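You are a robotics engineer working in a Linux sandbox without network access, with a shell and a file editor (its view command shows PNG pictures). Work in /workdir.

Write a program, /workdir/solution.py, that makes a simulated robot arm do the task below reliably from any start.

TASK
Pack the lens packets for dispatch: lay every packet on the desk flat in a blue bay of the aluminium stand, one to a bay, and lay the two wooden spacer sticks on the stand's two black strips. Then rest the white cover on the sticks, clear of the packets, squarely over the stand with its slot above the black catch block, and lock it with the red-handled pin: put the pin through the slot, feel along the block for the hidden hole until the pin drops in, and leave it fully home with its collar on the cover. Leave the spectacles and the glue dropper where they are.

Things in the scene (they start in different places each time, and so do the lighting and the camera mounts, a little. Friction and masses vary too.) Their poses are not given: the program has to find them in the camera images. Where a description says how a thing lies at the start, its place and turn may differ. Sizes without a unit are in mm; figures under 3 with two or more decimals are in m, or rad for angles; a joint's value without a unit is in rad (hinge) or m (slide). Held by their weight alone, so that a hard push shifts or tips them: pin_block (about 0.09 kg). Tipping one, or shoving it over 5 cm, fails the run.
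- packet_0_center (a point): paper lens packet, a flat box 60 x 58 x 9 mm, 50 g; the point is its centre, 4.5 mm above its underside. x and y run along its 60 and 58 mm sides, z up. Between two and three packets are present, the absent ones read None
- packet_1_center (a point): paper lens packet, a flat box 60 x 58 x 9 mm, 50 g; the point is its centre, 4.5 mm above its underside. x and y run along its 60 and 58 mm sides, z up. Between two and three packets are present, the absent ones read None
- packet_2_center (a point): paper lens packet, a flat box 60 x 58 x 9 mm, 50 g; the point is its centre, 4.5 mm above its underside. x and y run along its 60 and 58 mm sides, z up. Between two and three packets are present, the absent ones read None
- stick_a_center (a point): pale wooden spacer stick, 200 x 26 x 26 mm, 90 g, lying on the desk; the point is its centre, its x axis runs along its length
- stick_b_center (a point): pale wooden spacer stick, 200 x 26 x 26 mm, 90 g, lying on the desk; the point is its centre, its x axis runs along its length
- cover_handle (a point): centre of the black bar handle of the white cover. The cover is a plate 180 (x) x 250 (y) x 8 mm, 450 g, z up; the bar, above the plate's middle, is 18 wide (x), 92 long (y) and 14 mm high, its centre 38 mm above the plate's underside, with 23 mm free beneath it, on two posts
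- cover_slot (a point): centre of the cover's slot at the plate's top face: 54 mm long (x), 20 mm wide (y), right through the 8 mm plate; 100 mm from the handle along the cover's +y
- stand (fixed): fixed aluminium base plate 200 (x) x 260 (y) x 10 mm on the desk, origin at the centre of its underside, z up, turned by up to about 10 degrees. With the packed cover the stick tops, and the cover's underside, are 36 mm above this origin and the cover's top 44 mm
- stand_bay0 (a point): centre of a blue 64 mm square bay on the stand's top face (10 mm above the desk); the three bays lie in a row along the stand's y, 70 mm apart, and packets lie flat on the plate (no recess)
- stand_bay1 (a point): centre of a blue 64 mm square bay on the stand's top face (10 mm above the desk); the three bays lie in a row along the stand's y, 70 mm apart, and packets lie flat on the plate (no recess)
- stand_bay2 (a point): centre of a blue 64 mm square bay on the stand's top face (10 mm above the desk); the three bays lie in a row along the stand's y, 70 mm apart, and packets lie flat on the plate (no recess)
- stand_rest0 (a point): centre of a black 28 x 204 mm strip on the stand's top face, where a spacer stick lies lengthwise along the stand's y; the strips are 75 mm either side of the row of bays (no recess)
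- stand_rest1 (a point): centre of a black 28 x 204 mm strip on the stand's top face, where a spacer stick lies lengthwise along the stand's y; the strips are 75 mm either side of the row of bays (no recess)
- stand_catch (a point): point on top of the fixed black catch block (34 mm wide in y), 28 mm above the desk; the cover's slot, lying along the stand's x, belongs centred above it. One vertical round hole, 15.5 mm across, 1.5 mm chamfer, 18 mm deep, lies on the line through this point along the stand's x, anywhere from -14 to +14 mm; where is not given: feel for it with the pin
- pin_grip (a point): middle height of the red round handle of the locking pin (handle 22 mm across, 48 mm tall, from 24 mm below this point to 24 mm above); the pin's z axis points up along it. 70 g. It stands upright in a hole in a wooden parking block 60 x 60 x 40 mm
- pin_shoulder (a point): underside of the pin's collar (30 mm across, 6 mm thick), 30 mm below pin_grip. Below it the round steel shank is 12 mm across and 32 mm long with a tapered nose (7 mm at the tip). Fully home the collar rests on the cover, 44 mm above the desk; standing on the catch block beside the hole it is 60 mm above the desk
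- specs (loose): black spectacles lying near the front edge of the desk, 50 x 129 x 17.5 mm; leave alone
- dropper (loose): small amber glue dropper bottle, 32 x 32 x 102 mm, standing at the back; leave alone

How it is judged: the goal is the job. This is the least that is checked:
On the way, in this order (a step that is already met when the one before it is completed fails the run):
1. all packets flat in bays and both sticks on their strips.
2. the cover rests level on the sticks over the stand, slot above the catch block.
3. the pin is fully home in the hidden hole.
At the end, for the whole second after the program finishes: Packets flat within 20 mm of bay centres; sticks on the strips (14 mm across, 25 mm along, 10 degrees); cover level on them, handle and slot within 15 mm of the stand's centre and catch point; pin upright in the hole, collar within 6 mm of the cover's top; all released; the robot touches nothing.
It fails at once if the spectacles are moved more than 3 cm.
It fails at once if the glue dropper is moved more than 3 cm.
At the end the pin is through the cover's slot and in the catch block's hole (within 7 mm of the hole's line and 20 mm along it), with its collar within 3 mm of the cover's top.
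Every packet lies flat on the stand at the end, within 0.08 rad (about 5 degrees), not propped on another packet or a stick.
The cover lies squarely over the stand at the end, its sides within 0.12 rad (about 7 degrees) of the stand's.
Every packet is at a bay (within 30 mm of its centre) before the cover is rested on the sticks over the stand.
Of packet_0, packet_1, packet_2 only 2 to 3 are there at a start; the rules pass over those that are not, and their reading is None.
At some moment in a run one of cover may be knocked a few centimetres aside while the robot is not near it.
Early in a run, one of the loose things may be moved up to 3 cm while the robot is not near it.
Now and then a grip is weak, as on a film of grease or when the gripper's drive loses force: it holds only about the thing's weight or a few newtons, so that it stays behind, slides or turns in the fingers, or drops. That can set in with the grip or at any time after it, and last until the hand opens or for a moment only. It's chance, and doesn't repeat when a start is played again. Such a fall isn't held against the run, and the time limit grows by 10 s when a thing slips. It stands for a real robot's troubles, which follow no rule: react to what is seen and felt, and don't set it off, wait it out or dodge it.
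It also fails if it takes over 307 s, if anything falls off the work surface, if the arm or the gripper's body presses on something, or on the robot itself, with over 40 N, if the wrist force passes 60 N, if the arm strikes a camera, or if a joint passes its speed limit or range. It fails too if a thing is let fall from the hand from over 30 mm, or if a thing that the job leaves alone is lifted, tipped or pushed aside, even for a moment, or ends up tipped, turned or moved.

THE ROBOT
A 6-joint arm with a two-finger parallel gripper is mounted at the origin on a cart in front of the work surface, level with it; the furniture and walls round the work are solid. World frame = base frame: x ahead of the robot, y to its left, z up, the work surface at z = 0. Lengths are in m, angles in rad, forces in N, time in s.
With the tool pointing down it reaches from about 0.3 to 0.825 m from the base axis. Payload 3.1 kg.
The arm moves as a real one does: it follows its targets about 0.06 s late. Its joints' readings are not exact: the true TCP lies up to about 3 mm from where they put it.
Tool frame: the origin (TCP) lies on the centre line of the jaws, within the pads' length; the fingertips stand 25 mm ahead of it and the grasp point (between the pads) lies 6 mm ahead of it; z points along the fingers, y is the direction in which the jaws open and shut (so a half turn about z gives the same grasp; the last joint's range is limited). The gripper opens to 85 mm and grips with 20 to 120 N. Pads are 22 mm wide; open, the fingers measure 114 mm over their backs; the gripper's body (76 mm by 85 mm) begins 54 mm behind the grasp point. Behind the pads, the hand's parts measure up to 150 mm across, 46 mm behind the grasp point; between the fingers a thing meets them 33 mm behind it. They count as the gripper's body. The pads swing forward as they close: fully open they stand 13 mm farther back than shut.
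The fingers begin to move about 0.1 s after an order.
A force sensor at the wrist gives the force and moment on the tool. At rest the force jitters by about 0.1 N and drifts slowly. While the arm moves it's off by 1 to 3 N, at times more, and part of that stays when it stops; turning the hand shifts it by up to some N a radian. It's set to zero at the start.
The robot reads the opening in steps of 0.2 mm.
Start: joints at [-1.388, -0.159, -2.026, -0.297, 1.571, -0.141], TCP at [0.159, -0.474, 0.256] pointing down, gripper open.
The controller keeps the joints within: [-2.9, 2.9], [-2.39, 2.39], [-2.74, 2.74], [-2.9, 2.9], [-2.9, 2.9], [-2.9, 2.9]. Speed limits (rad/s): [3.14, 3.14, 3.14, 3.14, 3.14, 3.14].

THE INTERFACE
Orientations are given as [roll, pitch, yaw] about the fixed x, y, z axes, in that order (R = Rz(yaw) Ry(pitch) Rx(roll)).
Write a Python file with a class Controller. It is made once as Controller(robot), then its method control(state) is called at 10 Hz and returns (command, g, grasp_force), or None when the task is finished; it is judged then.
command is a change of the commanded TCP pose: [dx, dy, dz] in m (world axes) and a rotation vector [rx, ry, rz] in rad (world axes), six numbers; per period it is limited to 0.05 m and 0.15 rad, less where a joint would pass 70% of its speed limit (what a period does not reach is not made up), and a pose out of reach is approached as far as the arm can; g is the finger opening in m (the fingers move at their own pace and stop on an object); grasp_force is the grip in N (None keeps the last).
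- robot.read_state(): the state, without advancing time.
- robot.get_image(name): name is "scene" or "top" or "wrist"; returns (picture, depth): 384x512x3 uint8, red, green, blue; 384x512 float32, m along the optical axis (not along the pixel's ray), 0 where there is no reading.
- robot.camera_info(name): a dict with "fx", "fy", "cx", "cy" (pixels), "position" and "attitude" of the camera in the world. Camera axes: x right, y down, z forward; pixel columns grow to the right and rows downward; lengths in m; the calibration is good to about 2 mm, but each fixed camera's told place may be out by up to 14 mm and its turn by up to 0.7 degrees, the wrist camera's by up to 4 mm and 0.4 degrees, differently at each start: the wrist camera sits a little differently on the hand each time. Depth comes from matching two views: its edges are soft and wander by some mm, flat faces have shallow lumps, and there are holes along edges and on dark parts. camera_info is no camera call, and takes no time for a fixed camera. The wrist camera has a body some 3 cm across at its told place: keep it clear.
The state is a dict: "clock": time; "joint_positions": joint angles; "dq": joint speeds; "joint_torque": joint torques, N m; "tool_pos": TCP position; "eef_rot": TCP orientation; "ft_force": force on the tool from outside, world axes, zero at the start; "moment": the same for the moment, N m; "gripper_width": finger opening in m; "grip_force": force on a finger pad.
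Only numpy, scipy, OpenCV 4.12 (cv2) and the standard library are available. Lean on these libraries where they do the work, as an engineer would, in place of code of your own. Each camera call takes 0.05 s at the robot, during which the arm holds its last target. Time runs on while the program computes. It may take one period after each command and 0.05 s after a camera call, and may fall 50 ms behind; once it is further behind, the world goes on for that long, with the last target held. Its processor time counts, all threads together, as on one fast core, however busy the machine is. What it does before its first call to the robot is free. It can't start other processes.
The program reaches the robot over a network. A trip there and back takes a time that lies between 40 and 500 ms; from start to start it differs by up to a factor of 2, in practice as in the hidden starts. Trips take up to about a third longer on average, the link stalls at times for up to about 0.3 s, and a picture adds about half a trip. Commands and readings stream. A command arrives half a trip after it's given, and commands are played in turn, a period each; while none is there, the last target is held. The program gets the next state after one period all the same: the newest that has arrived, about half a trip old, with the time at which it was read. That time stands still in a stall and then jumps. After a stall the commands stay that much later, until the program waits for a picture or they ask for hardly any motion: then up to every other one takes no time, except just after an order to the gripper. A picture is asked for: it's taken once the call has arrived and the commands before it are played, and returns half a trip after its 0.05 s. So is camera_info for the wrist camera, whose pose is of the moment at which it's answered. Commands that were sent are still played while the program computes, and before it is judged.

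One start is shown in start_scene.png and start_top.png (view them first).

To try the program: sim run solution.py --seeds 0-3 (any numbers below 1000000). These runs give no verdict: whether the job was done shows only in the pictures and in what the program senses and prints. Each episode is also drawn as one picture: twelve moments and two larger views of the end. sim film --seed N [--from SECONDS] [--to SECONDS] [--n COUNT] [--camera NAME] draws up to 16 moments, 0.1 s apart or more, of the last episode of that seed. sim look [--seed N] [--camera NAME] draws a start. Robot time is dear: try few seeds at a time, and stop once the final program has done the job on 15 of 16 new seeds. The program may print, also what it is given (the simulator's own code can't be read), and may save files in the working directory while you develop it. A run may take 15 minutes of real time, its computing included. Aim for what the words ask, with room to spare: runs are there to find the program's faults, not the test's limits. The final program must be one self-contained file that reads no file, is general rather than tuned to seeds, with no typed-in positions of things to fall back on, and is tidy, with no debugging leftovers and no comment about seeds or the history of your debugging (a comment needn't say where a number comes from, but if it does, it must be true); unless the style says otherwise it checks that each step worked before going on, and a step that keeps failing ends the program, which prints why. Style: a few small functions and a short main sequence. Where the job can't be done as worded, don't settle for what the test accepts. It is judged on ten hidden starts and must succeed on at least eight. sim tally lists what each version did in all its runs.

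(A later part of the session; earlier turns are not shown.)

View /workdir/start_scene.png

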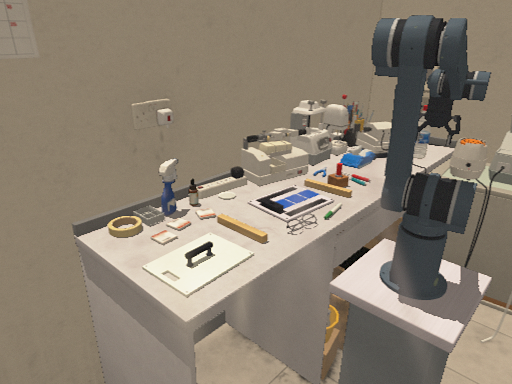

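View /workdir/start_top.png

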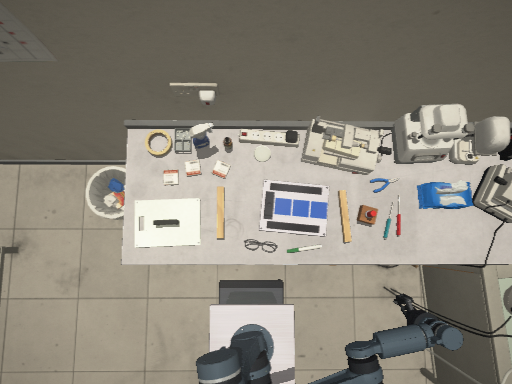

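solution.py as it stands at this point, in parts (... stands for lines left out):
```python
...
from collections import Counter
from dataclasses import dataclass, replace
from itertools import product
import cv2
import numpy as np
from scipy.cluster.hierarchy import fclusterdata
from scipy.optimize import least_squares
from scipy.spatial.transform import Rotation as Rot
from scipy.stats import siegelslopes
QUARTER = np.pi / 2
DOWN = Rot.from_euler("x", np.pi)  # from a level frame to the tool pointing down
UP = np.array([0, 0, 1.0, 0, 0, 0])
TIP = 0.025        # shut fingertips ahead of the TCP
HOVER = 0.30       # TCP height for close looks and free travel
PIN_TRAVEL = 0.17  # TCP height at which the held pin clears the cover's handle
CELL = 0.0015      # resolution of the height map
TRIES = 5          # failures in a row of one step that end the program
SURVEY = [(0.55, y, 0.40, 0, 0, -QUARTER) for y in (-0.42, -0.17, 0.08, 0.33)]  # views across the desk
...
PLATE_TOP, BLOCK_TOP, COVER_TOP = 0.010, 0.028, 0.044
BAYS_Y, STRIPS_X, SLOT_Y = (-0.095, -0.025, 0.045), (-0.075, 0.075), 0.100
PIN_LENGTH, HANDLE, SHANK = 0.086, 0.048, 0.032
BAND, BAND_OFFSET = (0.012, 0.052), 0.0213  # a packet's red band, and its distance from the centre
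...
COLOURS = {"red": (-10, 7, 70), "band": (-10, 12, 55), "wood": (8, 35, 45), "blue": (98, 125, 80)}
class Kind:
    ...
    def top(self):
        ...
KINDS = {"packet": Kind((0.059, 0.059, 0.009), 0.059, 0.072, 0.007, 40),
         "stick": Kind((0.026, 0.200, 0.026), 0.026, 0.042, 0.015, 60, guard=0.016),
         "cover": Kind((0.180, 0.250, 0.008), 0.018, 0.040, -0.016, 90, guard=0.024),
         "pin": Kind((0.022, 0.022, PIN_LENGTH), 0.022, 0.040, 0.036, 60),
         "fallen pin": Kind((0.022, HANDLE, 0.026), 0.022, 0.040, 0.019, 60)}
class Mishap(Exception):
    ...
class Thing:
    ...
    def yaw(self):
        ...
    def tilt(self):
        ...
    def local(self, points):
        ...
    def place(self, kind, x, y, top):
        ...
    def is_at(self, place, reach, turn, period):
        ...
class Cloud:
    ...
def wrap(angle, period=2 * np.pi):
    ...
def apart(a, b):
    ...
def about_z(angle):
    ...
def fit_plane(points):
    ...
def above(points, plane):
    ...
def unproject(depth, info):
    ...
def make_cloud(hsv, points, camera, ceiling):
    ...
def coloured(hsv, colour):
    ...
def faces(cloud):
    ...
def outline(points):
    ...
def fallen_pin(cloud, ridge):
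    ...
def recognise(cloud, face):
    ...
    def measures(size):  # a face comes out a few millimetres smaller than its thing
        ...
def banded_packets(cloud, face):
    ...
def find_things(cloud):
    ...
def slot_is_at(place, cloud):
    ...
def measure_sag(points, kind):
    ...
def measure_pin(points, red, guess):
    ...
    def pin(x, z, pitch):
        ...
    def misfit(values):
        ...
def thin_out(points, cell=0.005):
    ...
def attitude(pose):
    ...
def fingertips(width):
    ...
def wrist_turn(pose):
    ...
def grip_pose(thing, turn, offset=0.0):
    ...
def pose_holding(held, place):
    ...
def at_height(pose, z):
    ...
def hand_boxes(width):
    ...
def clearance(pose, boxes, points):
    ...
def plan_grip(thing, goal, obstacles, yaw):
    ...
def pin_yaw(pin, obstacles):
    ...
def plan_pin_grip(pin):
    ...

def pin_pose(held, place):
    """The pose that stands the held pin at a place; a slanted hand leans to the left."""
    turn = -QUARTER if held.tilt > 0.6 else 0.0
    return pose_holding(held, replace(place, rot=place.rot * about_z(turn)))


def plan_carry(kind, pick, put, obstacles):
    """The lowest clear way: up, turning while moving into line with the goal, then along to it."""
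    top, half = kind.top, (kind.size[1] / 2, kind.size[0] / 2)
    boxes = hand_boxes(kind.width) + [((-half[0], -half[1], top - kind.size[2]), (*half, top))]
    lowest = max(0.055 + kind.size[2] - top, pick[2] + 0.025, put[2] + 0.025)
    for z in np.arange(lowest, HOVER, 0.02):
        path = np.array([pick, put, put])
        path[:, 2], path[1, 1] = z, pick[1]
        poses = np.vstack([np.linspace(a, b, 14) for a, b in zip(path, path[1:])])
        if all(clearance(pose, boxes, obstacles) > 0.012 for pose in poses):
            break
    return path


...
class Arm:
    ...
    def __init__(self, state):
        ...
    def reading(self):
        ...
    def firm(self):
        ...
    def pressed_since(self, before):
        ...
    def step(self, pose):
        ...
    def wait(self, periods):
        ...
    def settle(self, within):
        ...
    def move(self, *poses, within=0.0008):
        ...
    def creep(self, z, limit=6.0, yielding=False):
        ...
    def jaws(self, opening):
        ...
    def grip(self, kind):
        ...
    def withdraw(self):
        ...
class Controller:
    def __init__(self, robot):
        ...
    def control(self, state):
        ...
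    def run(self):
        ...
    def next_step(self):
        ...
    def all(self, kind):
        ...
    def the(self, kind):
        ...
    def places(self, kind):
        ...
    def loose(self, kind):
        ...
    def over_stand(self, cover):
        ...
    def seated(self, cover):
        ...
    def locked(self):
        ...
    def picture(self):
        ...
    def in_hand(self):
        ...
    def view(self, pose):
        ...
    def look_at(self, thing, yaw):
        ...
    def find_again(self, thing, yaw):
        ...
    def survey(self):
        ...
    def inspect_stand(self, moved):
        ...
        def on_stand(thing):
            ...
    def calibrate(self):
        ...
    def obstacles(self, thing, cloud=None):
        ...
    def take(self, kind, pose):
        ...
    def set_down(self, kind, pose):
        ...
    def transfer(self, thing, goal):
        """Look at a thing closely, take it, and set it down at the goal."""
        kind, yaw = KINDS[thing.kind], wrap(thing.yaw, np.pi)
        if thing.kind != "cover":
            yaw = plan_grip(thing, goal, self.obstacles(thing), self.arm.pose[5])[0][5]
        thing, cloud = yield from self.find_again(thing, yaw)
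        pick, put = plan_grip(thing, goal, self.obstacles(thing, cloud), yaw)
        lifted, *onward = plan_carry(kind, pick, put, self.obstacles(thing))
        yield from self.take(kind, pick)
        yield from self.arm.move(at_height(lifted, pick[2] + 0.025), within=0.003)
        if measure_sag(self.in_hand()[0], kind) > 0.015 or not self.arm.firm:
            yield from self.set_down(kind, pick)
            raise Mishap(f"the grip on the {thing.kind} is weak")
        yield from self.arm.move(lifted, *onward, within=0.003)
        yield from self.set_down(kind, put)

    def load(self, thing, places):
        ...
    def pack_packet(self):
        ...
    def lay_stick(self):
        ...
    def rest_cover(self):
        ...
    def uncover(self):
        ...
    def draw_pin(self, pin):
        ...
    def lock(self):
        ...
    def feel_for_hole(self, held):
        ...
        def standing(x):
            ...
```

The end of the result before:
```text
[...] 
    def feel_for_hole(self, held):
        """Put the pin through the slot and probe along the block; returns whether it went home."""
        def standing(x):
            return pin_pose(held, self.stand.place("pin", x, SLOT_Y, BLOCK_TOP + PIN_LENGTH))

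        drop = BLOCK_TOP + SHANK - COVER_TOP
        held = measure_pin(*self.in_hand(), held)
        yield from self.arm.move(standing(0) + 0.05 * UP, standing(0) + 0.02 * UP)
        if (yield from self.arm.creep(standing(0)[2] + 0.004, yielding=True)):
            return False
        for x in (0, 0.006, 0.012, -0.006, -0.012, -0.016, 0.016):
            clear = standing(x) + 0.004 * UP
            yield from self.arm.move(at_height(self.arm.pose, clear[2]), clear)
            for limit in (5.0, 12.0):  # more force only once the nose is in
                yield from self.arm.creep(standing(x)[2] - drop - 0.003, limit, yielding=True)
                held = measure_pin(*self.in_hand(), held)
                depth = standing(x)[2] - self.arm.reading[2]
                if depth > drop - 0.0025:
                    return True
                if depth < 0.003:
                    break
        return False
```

```bash
cd /workdir; sim film --seed 400 --n 2 --camera top; sim film --seed 400 --n 4 --camera top; python3 -c "
import cv2,glob,os
for f in sorted(glob.glob('pics/part_*_400.png')): print(f,cv2.imread(f).shape)"
```

```text
picture: /workdir/pics/part_8_400.png
picture: /workdir/pics/part_9_400.png
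pics/part_8_400.png (450, 1200, 3)
pics/part_9_400.png (900, 1200, 3)
```

```bash
cd /workdir; cat > cmp.py <<'E'
import cv2,subprocess,numpy as np,sys
rows=[]
for s in range(400,416):
    p=subprocess.run(f'sim film --seed {s} --n 2 --camera top',shell=True,capture_output=True,text=True).stdout.split()[-1]
    I=cv2.imread(p); a,b=I[:,:600],I[:,600:]
    crop=lambda X: cv2.resize(X[140:330,230:480],None,fx=1.9,fy=1.9,interpolation=cv2.INTER_CUBIC)
    ga,gb=(cv2.cvtColor(crop(X),6) for X in (a,b))
    o=np.dstack([gb,gb,ga]); cv2.putText(o,str(s),(5,25),0,0.9,(0,255,0),2); rows.append(o)
cv2.imwrite('m.png',np.vstack([np.hstack(rows[i:i+4]) for i in range(0,16,4)]))
E
python3 cmp.py
```

View /workdir/m.png

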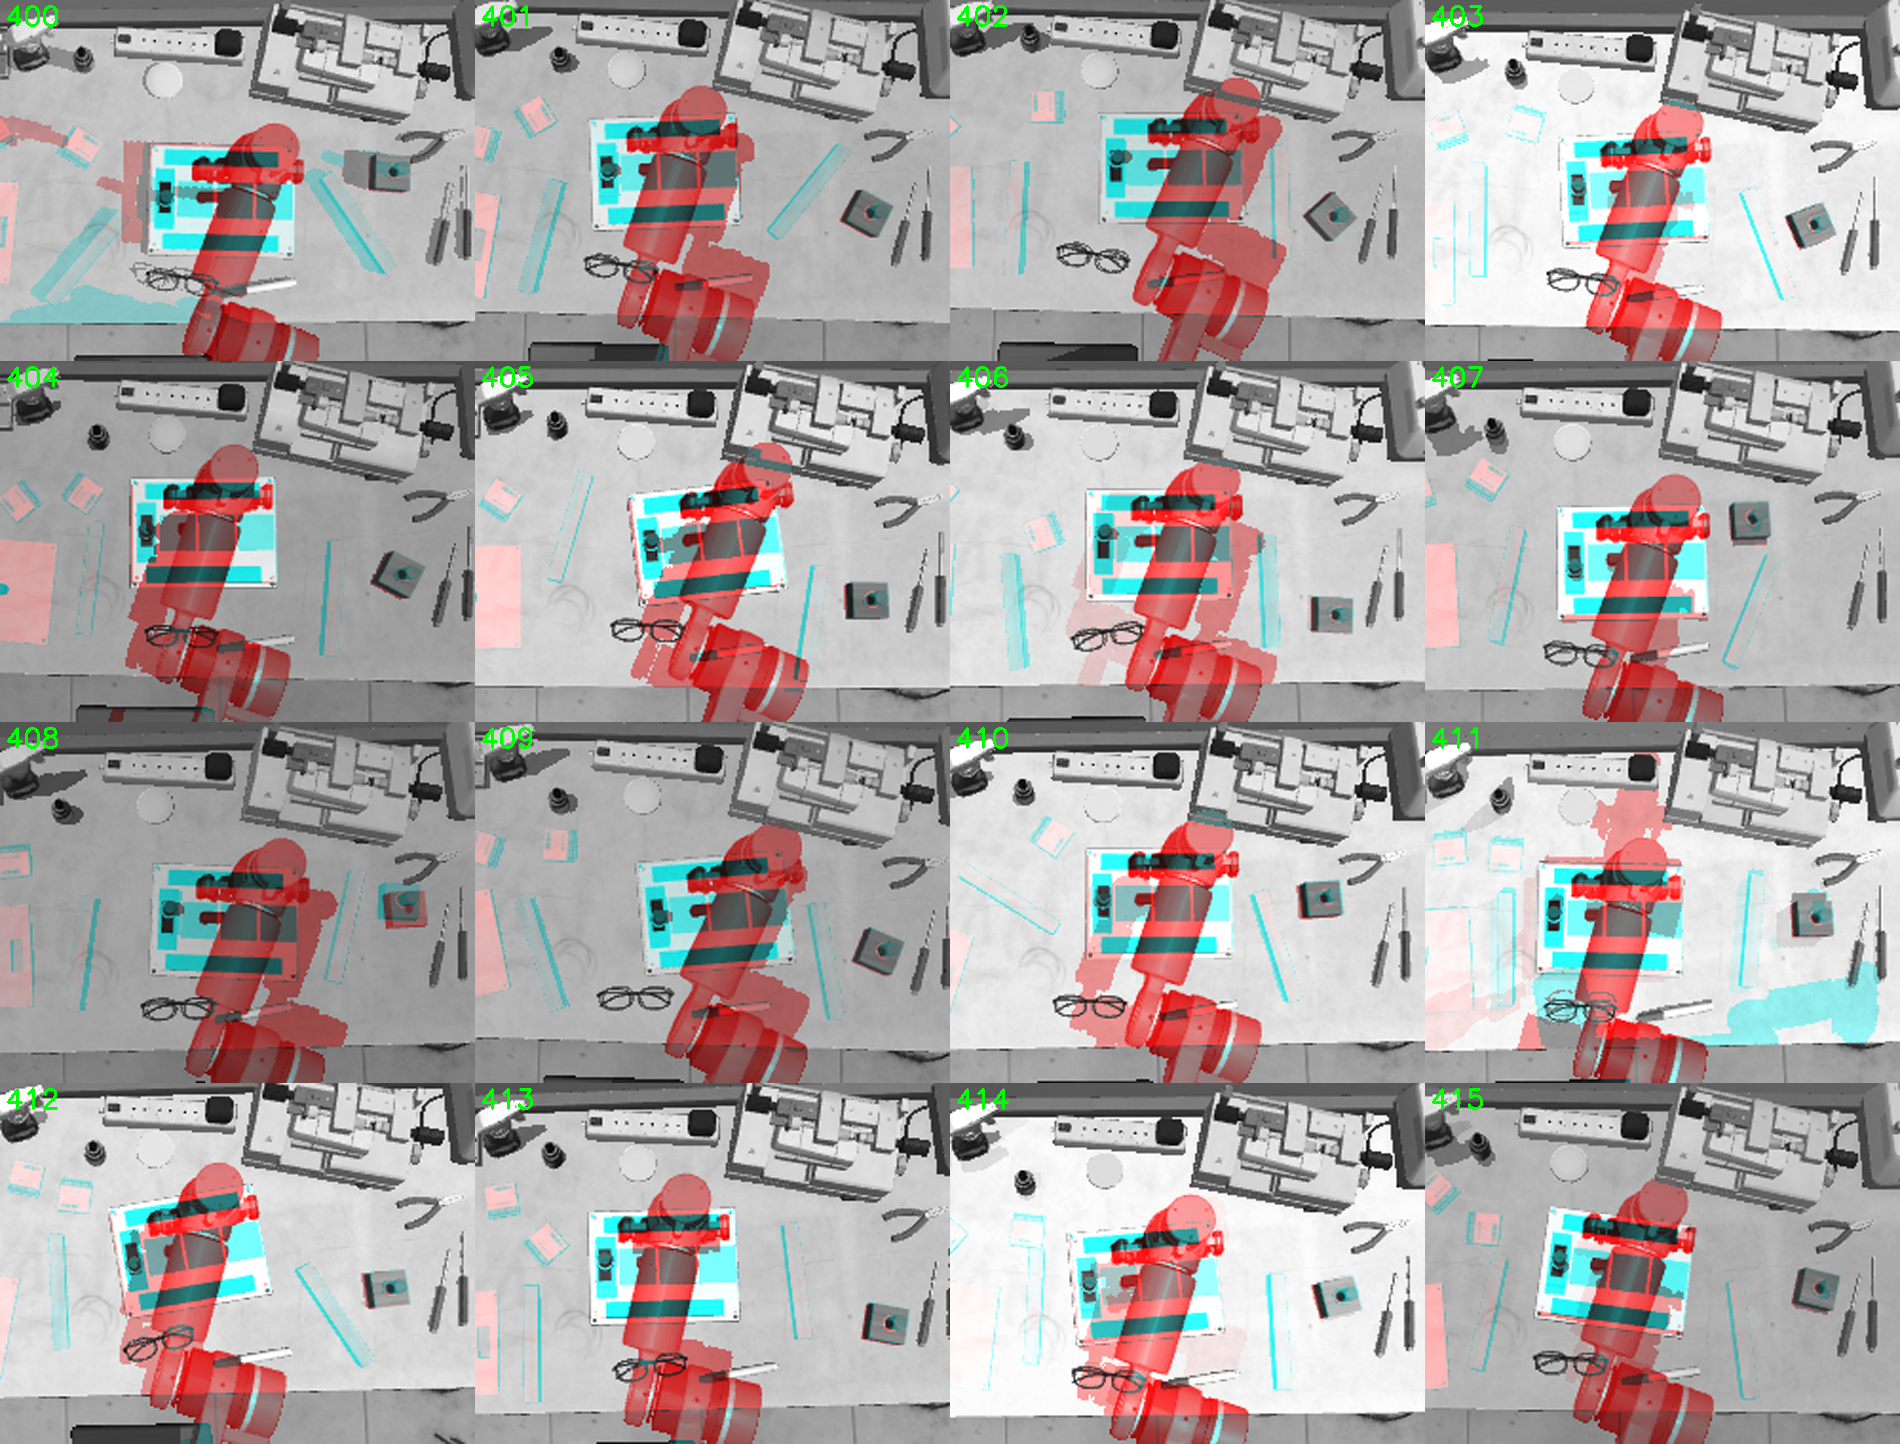

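```bash
cd /workdir; sim film --seed 408 --n 16 --camera top
```

```text
picture: /workdir/pics/part_26_408.png
```

View /workdir/pics/part_26_408.png

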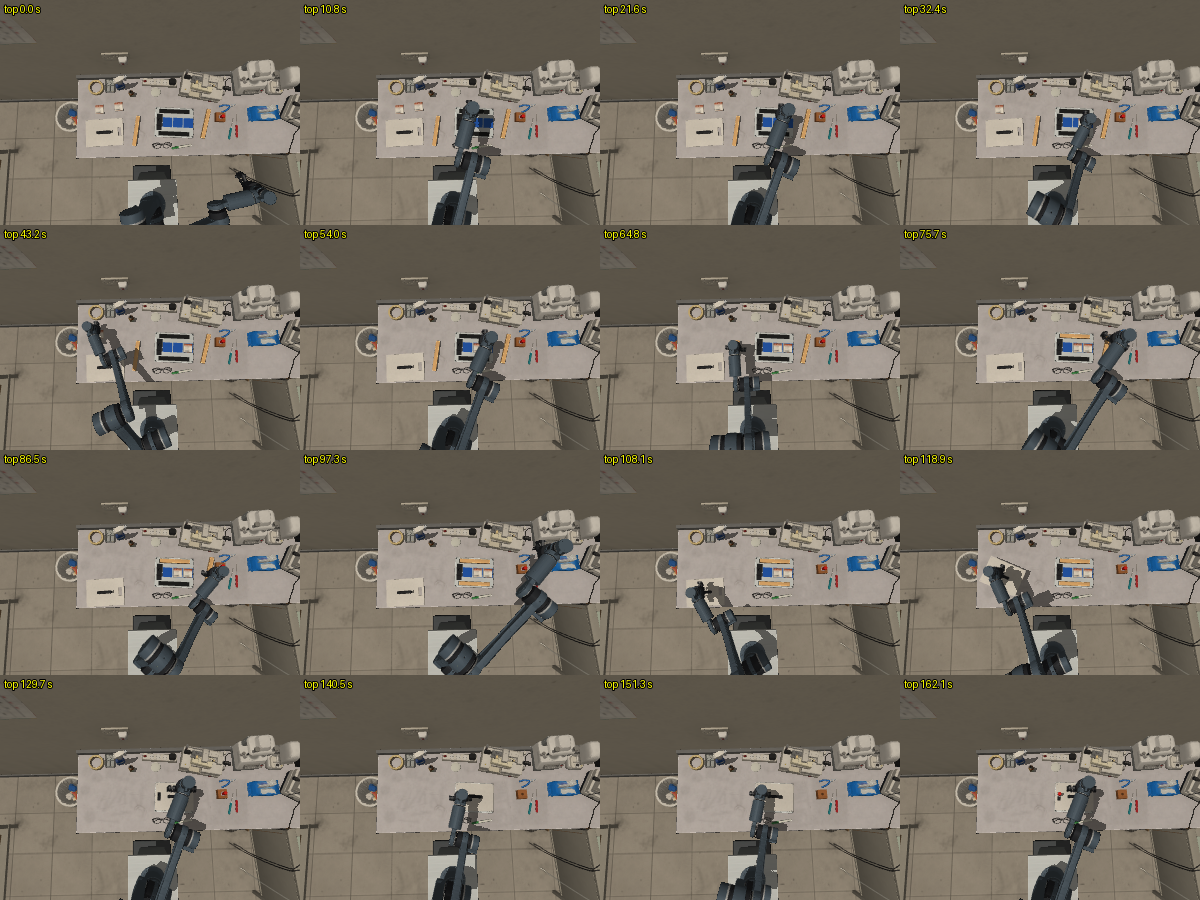

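```bash
cd /workdir; cat > z.py <<'E'
import cv2,subprocess,numpy as np,sys
seed,cam,box=sys.argv[1],sys.argv[2],eval(sys.argv[3]); ts=list(map(float,sys.argv[4:])); out=[]
for a,b in zip(ts[::2],ts[1::2]):
    p=subprocess.run(f'sim film --seed {seed} --n 2 --camera {cam} --from {a} --to {b}',shell=True,capture_output=True,text=True).stdout.split()[-1]
    I=cv2.imread(p)
    for X,t in ((I[:,:600],a),(I[:,600:],b)):
        o=cv2.resize(X[box[1]:box[3],box[0]:box[2]],(400,400),interpolation=cv2.INTER_CUBIC); cv2.putText(o,str(t),(5,25),0,0.9,(0,255,0),2)
        cv2.line(o,(200,0),(200,400),(0,255,255),1);cv2.line(o,(0,200),(400,200),(0,255,255),1); out.append(o)
cv2.imwrite('m.png',np.vstack([np.hstack(out[i:i+4]) for i in range(0,len(out),4)]))
E
python3 z.py 408 top "(392,188,492,288)" 0 65 91 108 125 130 132 134 135 136 137 141
```

View /workdir/m.png

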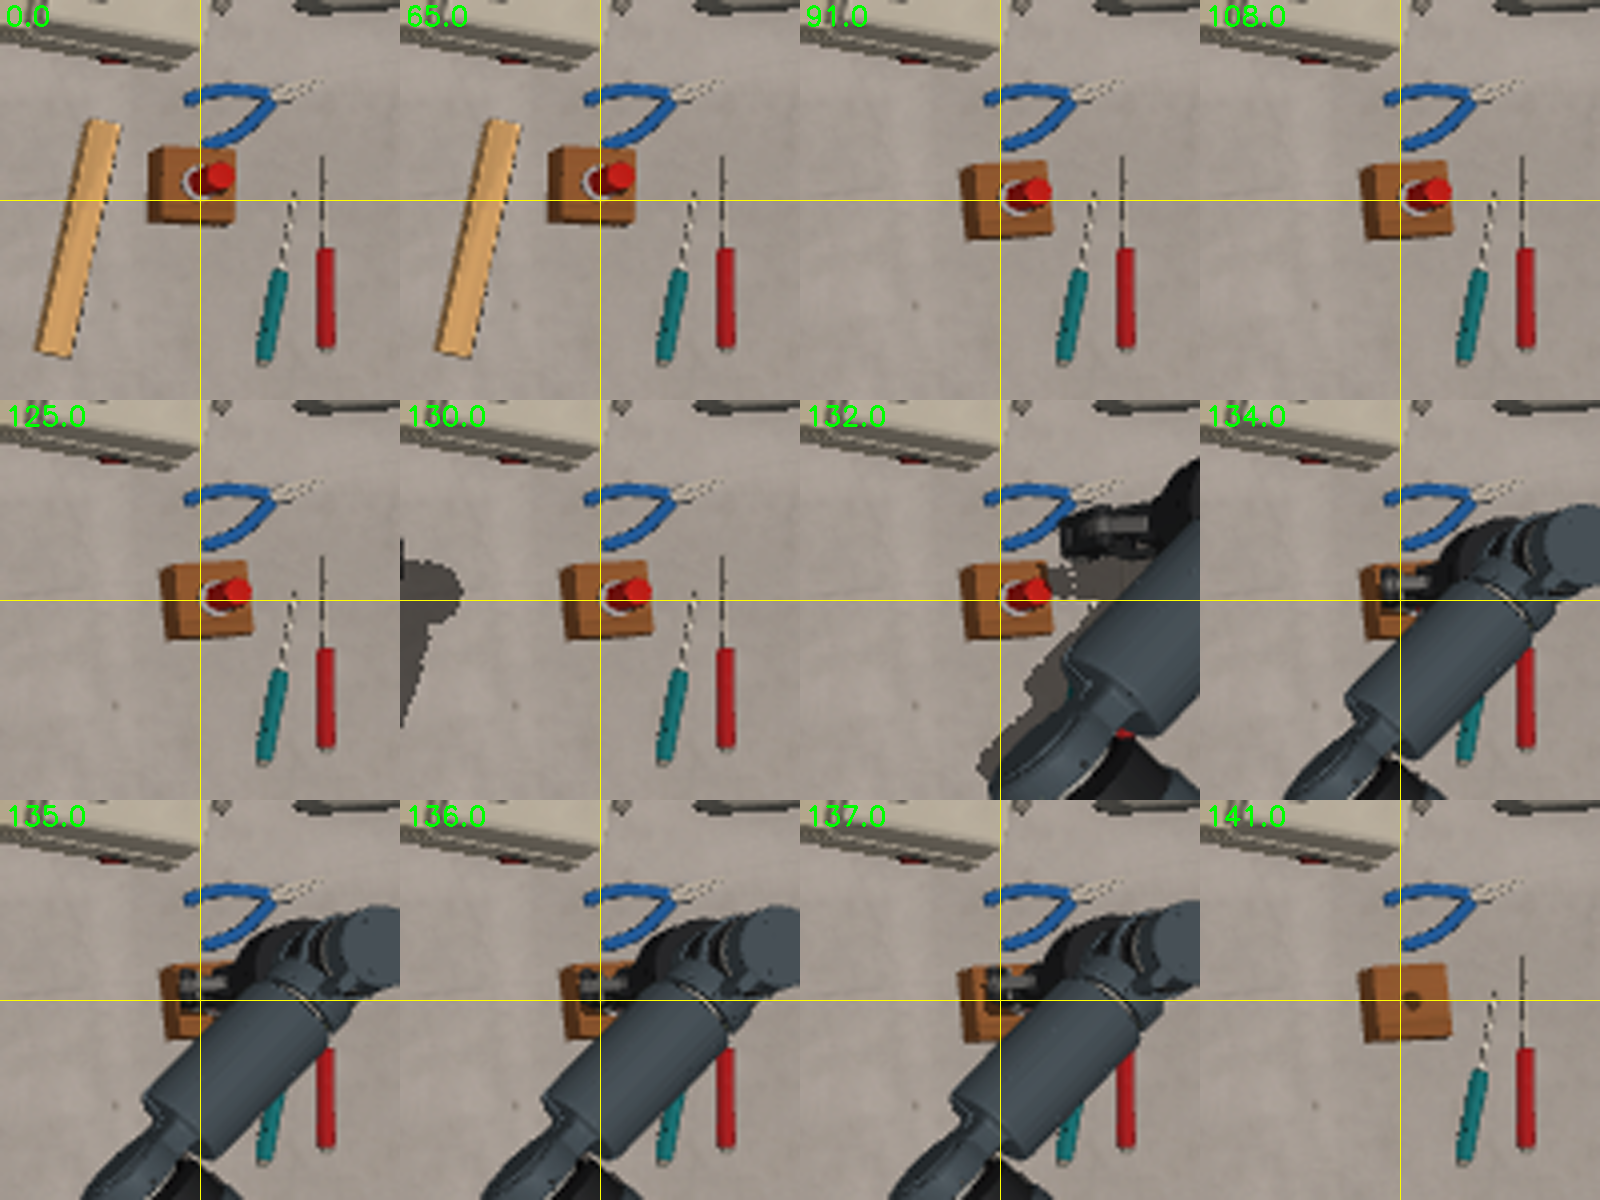

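```bash
cd /workdir; python3 z.py 408 top "(350,168,500,318)" 76 78 80 82 84 85 85.5 86 86.5 87 87.5 88; cp m.png m1.png;  python3 z.py 408 scene "(320,130,480,290)" 76 78 80 82 84 85 85.5 86 86.5 87 87.5 88
```

View /workdir/m1.png

View /workdir/m.png

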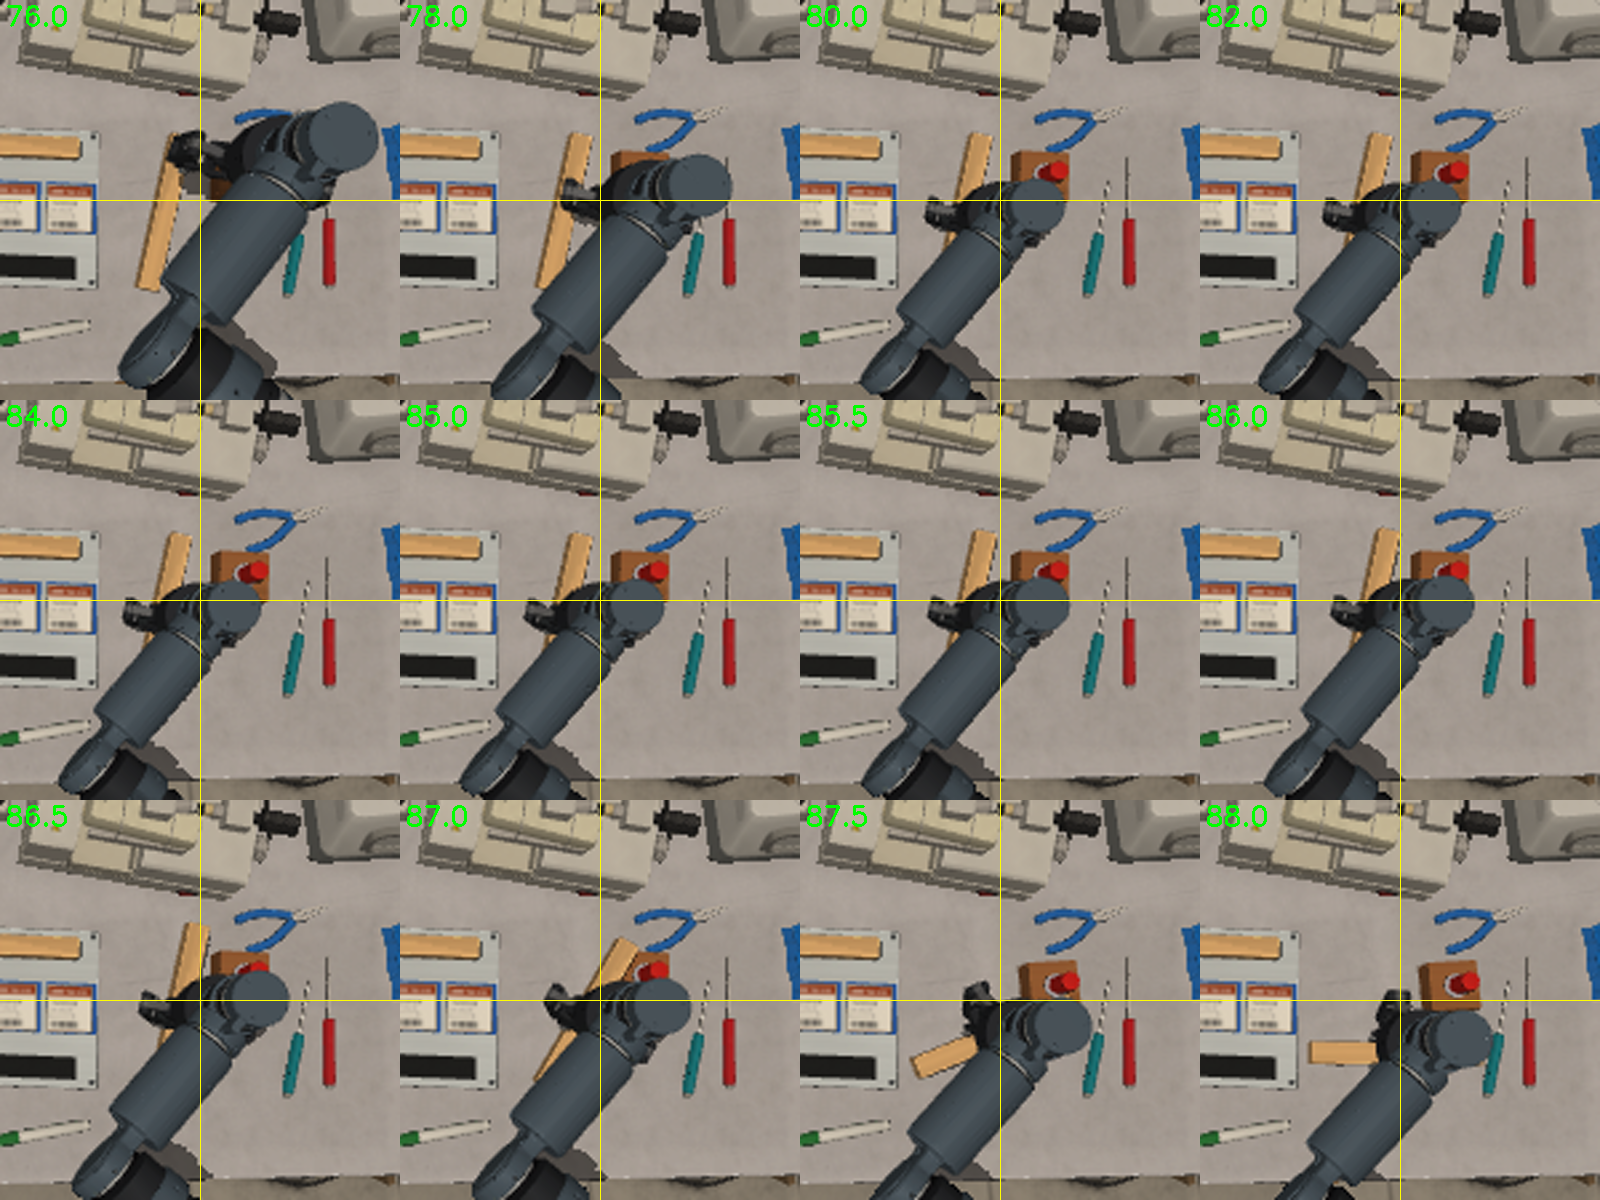

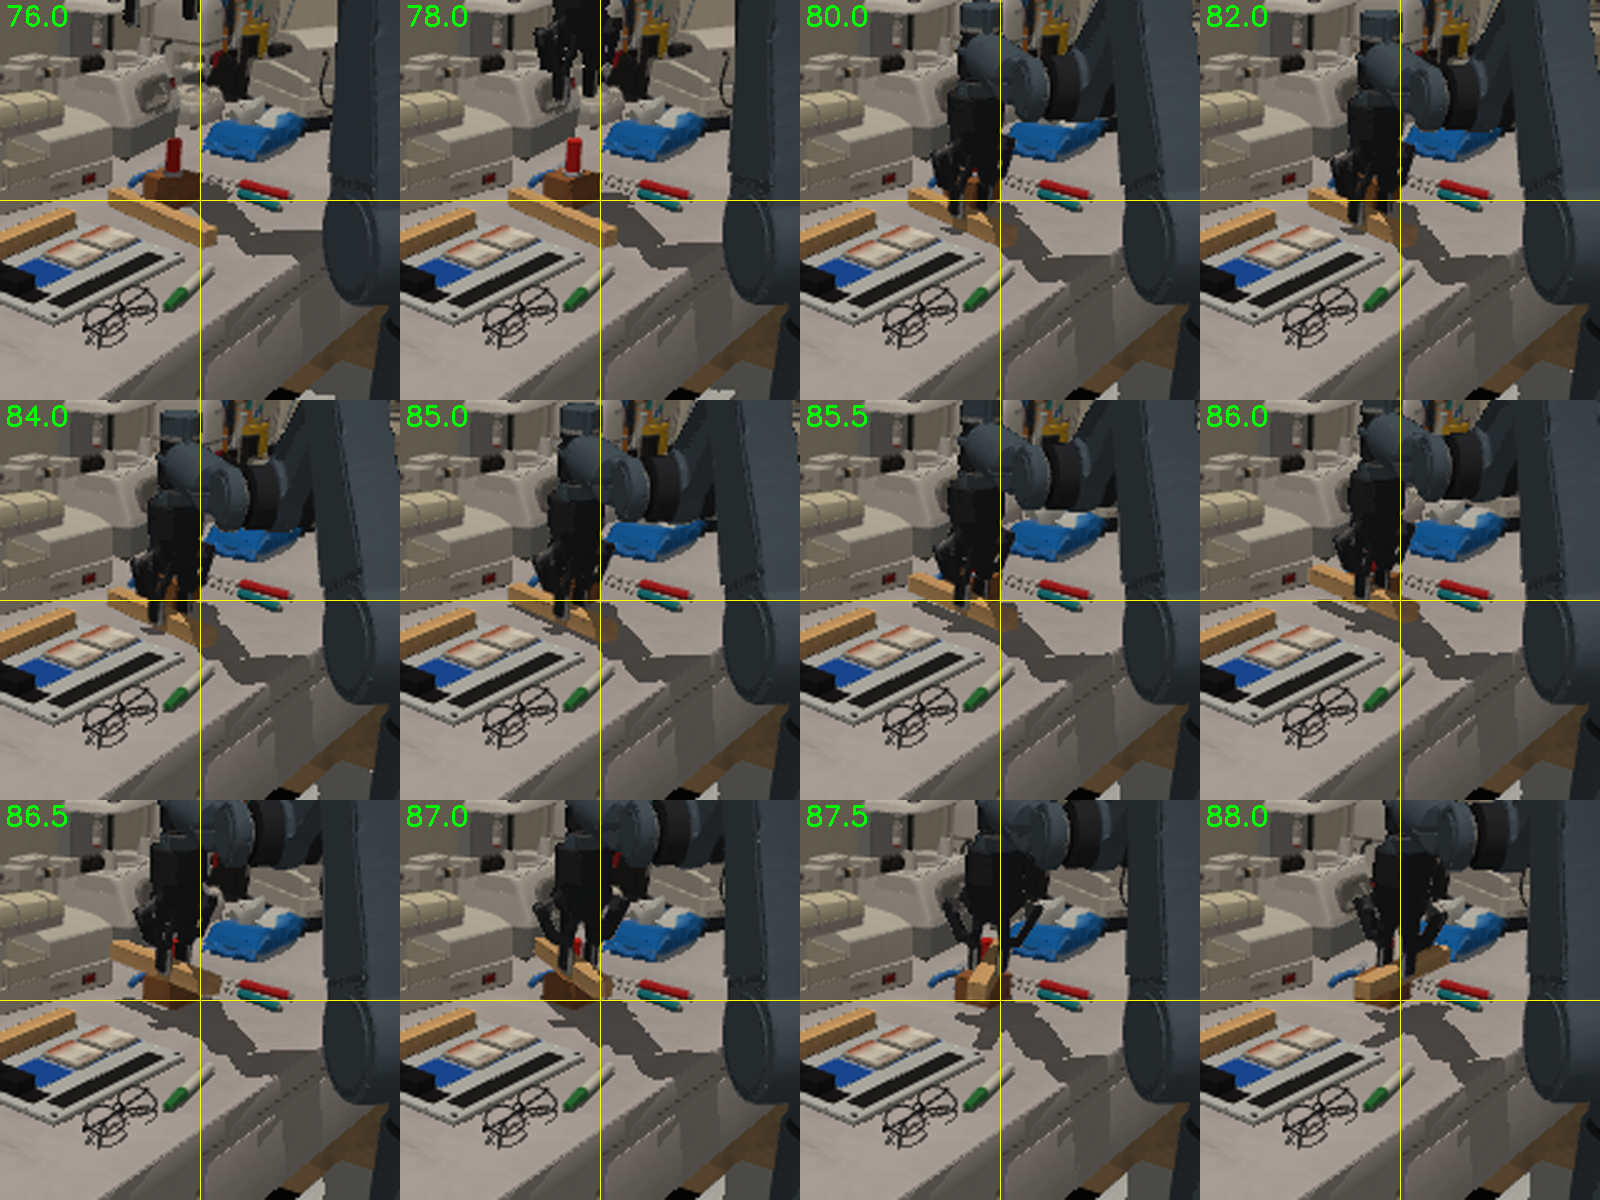

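```bash
cd /workdir; cp solution.py d/v17.py; python3 - <<'E'
s=open('solution.py').read()
old=s[s.index('def plan_carry('):s.index('    for z in np.arange(lowest, HOVER')]
new='''def plan_carry(thing, pick, put, obstacles):
    """The lowest clear way: up, turning while moving into line with the goal, then along to it."""
    kind = KINDS[thing.kind]
    width, length, height = kind.size
    top = attitude(pick).inv().apply(thing.pos + thing.floor * UP[:3] - pick[:3])  # may be off centre
    load = (top - [length / 2, width / 2, height], top + [length / 2, width / 2, 0])
    boxes = hand_boxes(kind.width) + [load]
    lowest = max(0.055 + height - kind.top, pick[2] + 0.025, put[2] + 0.025)
'''
s=s.replace(old,new).replace('plan_carry(kind, pick, put, self','plan_carry(thing, pick, put, self')
open('solution.py','w').write(s)
E
diff d/v17.py solution.py; python3 - <<'E'
import sys; sys.path[:0]=['/workdir','/workdir/d']
import numpy as np, solution as N, v17 as O
rng=np.random.default_rng(0)
# offline: true least gap between a carried stick and a pin standing beside it, old plan against new
res={'old':[], 'new':[]}
for _ in range(300):
    yaw=np.pi/2+rng.uniform(-.6,.6)
    st=N.Thing('stick',np.array([rng.uniform(.45,.55),-.25,.026]),N.about_z(yaw),0.001)
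    p=st.pos+st.rot.apply([rng.choice([-1,1])*rng.uniform(.055,.1),rng.uniform(-.12,.12),0])
    a=np.linspace(0,6.28,16); pin=np.c_[p[0]+.011*np.cos(a),p[1]+.011*np.sin(a),np.full(16,.095)]
    col=np.vstack([pin-[0,0,h] for h in np.arange(0,.05,.005)])
    goal=N.Thing('stick',np.array([.44,0,.036]),N.about_z(0),0.001)
    try: pick,put=N.plan_grip(st,goal,pin,0)
    except N.Mishap: continue
    k=N.KINDS['stick']; top=N.attitude(pick).inv().apply(st.pos+[0,0,.001]-pick[:3])
    box=[(top-[.1,.013,.026],top+[.1,.013,0])]
    for n,path in (('old',O.plan_carry(k,pick,put,pin)),('new',N.plan_carry(st,pick,put,pin))):
        res[n].append(min(N.clearance(q,box,col) for u,v in zip(path,path[1:]) for q in np.linspace(u,v,60)))
for n,r in res.items(): r=np.array(r); print(n,len(r),'hits',(r<0).sum(),'least mm',round(r.min()*1e3,1))
E
```

```text
401c401
< def plan_carry(kind, pick, put, obstacles):
---
> def plan_carry(thing, pick, put, obstacles):
403,405c403,408
<     top, half = kind.top, (kind.size[1] / 2, kind.size[0] / 2)
<     boxes = hand_boxes(kind.width) + [((-half[0], -half[1], top - kind.size[2]), (*half, top))]
<     lowest = max(0.055 + kind.size[2] - top, pick[2] + 0.025, put[2] + 0.025)
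---
>     kind = KINDS[thing.kind]
>     width, length, height = kind.size
>     top = attitude(pick).inv().apply(thing.pos + thing.floor * UP[:3] - pick[:3])  # may be off centre
>     load = (top - [length / 2, width / 2, height], top + [length / 2, width / 2, 0])
>     boxes = hand_boxes(kind.width) + [load]
>     lowest = max(0.055 + height - kind.top, pick[2] + 0.025, put[2] + 0.025)
730c733
<         lifted, *onward = plan_carry(kind, pick, put, self.obstacles(thing))
---
>         lifted, *onward = plan_carry(thing, pick, put, self.obstacles(thing))
old 300 hits 44 least mm -11.0
new 300 hits 44 least mm -11.0
```

```bash
cd /workdir; python3 - <<'E'
s=open('solution.py').read()
a='''    load = (top - [length / 2, width / 2, height], top + [length / 2, width / 2, 0])
    boxes = hand_boxes(kind.width) + [load]
'''
b='''    load = (top - [length / 2, width / 2, height], top + [length / 2, width / 2, 0.4])
    boxes = hand_boxes(kind.width) + [load]  # all open upwards, as only the tops of obstacles are known
'''
assert a in s
open('solution.py','w').write(s.replace(a,b))
E
cat > d/t.py <<'E'
import sys; sys.path[:0]=['/workdir','/workdir/d']
import numpy as np, solution as N, v17 as O
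rng=np.random.default_rng(0)
res={'old':[], 'new':[]}; zs=[]
for _ in range(300):
    yaw=np.pi/2+rng.uniform(-.6,.6)
    st=N.Thing('stick',np.array([rng.uniform(.45,.55),-.25,.026]),N.about_z(yaw),0.001)
    p=st.pos+st.rot.apply([rng.choice([-1,1])*rng.uniform(.055,.1),rng.uniform(-.12,.12),0])
    a=np.linspace(0,6.28,16); pin=np.c_[p[0]+.011*np.cos(a),p[1]+.011*np.sin(a),np.full(16,.095)]
    col=np.vstack([pin-[0,0,h] for h in np.arange(0,.05,.005)])
    goal=N.Thing('stick',np.array([.44,0,.036]),N.about_z(0),0.001)
    try: pick,put=N.plan_grip(st,goal,pin,0)
    except N.Mishap: continue
    k=N.KINDS['stick']; top=N.attitude(pick).inv().apply(st.pos+[0,0,.001]-pick[:3])
    box=[(top-[.1,.013,.026],top+[.1,.013,0])]
    for n,path in (('old',O.plan_carry(k,pick,put,pin)),('new',N.plan_carry(st,pick,put,pin))):
        res[n].append(min(N.clearance(q,box,col) for u,v in zip(path,path[1:]) for q in np.linspace(u,v,60)))
    zs.append(round(path[0][2],3))
for n,r in res.items(): r=np.array(r); print(n,len(r),'hits',(r<0).sum(),'least mm',round(r.min()*1e3,1))
print(np.unique(zs,return_counts=True))
E
python3 d/t.py; sed -n 399,418p solution.py; awk 'length>110' solution.py
```

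```text
old 300 hits 44 least mm -11.0
new 300 hits 0 least mm 11.4
(array([0.09, 0.11, 0.15]), array([139,  20, 141]))


def plan_carry(thing, pick, put, obstacles):
    """The lowest clear way: up, turning while moving into line with the goal, then along to it."""
    kind = KINDS[thing.kind]
    width, length, height = kind.size
    top = attitude(pick).inv().apply(thing.pos + thing.floor * UP[:3] - pick[:3])  # may be off centre
    load = (top - [length / 2, width / 2, height], top + [length / 2, width / 2, 0.4])
    boxes = hand_boxes(kind.width) + [load]  # all open upwards, as only the tops of obstacles are known
    lowest = max(0.055 + height - kind.top, pick[2] + 0.025, put[2] + 0.025)
    for z in np.arange(lowest, HOVER, 0.02):
        path = np.array([pick, put, put])
        path[:, 2], path[1, 1] = z, pick[1]
        poses = np.vstack([np.linspace(a, b, 14) for a, b in zip(path, path[1:])])
        if all(clearance(pose, boxes, obstacles) > 0.012 for pose in poses):
            break
    return path


# ---------------------------------------------------------------- moving
```

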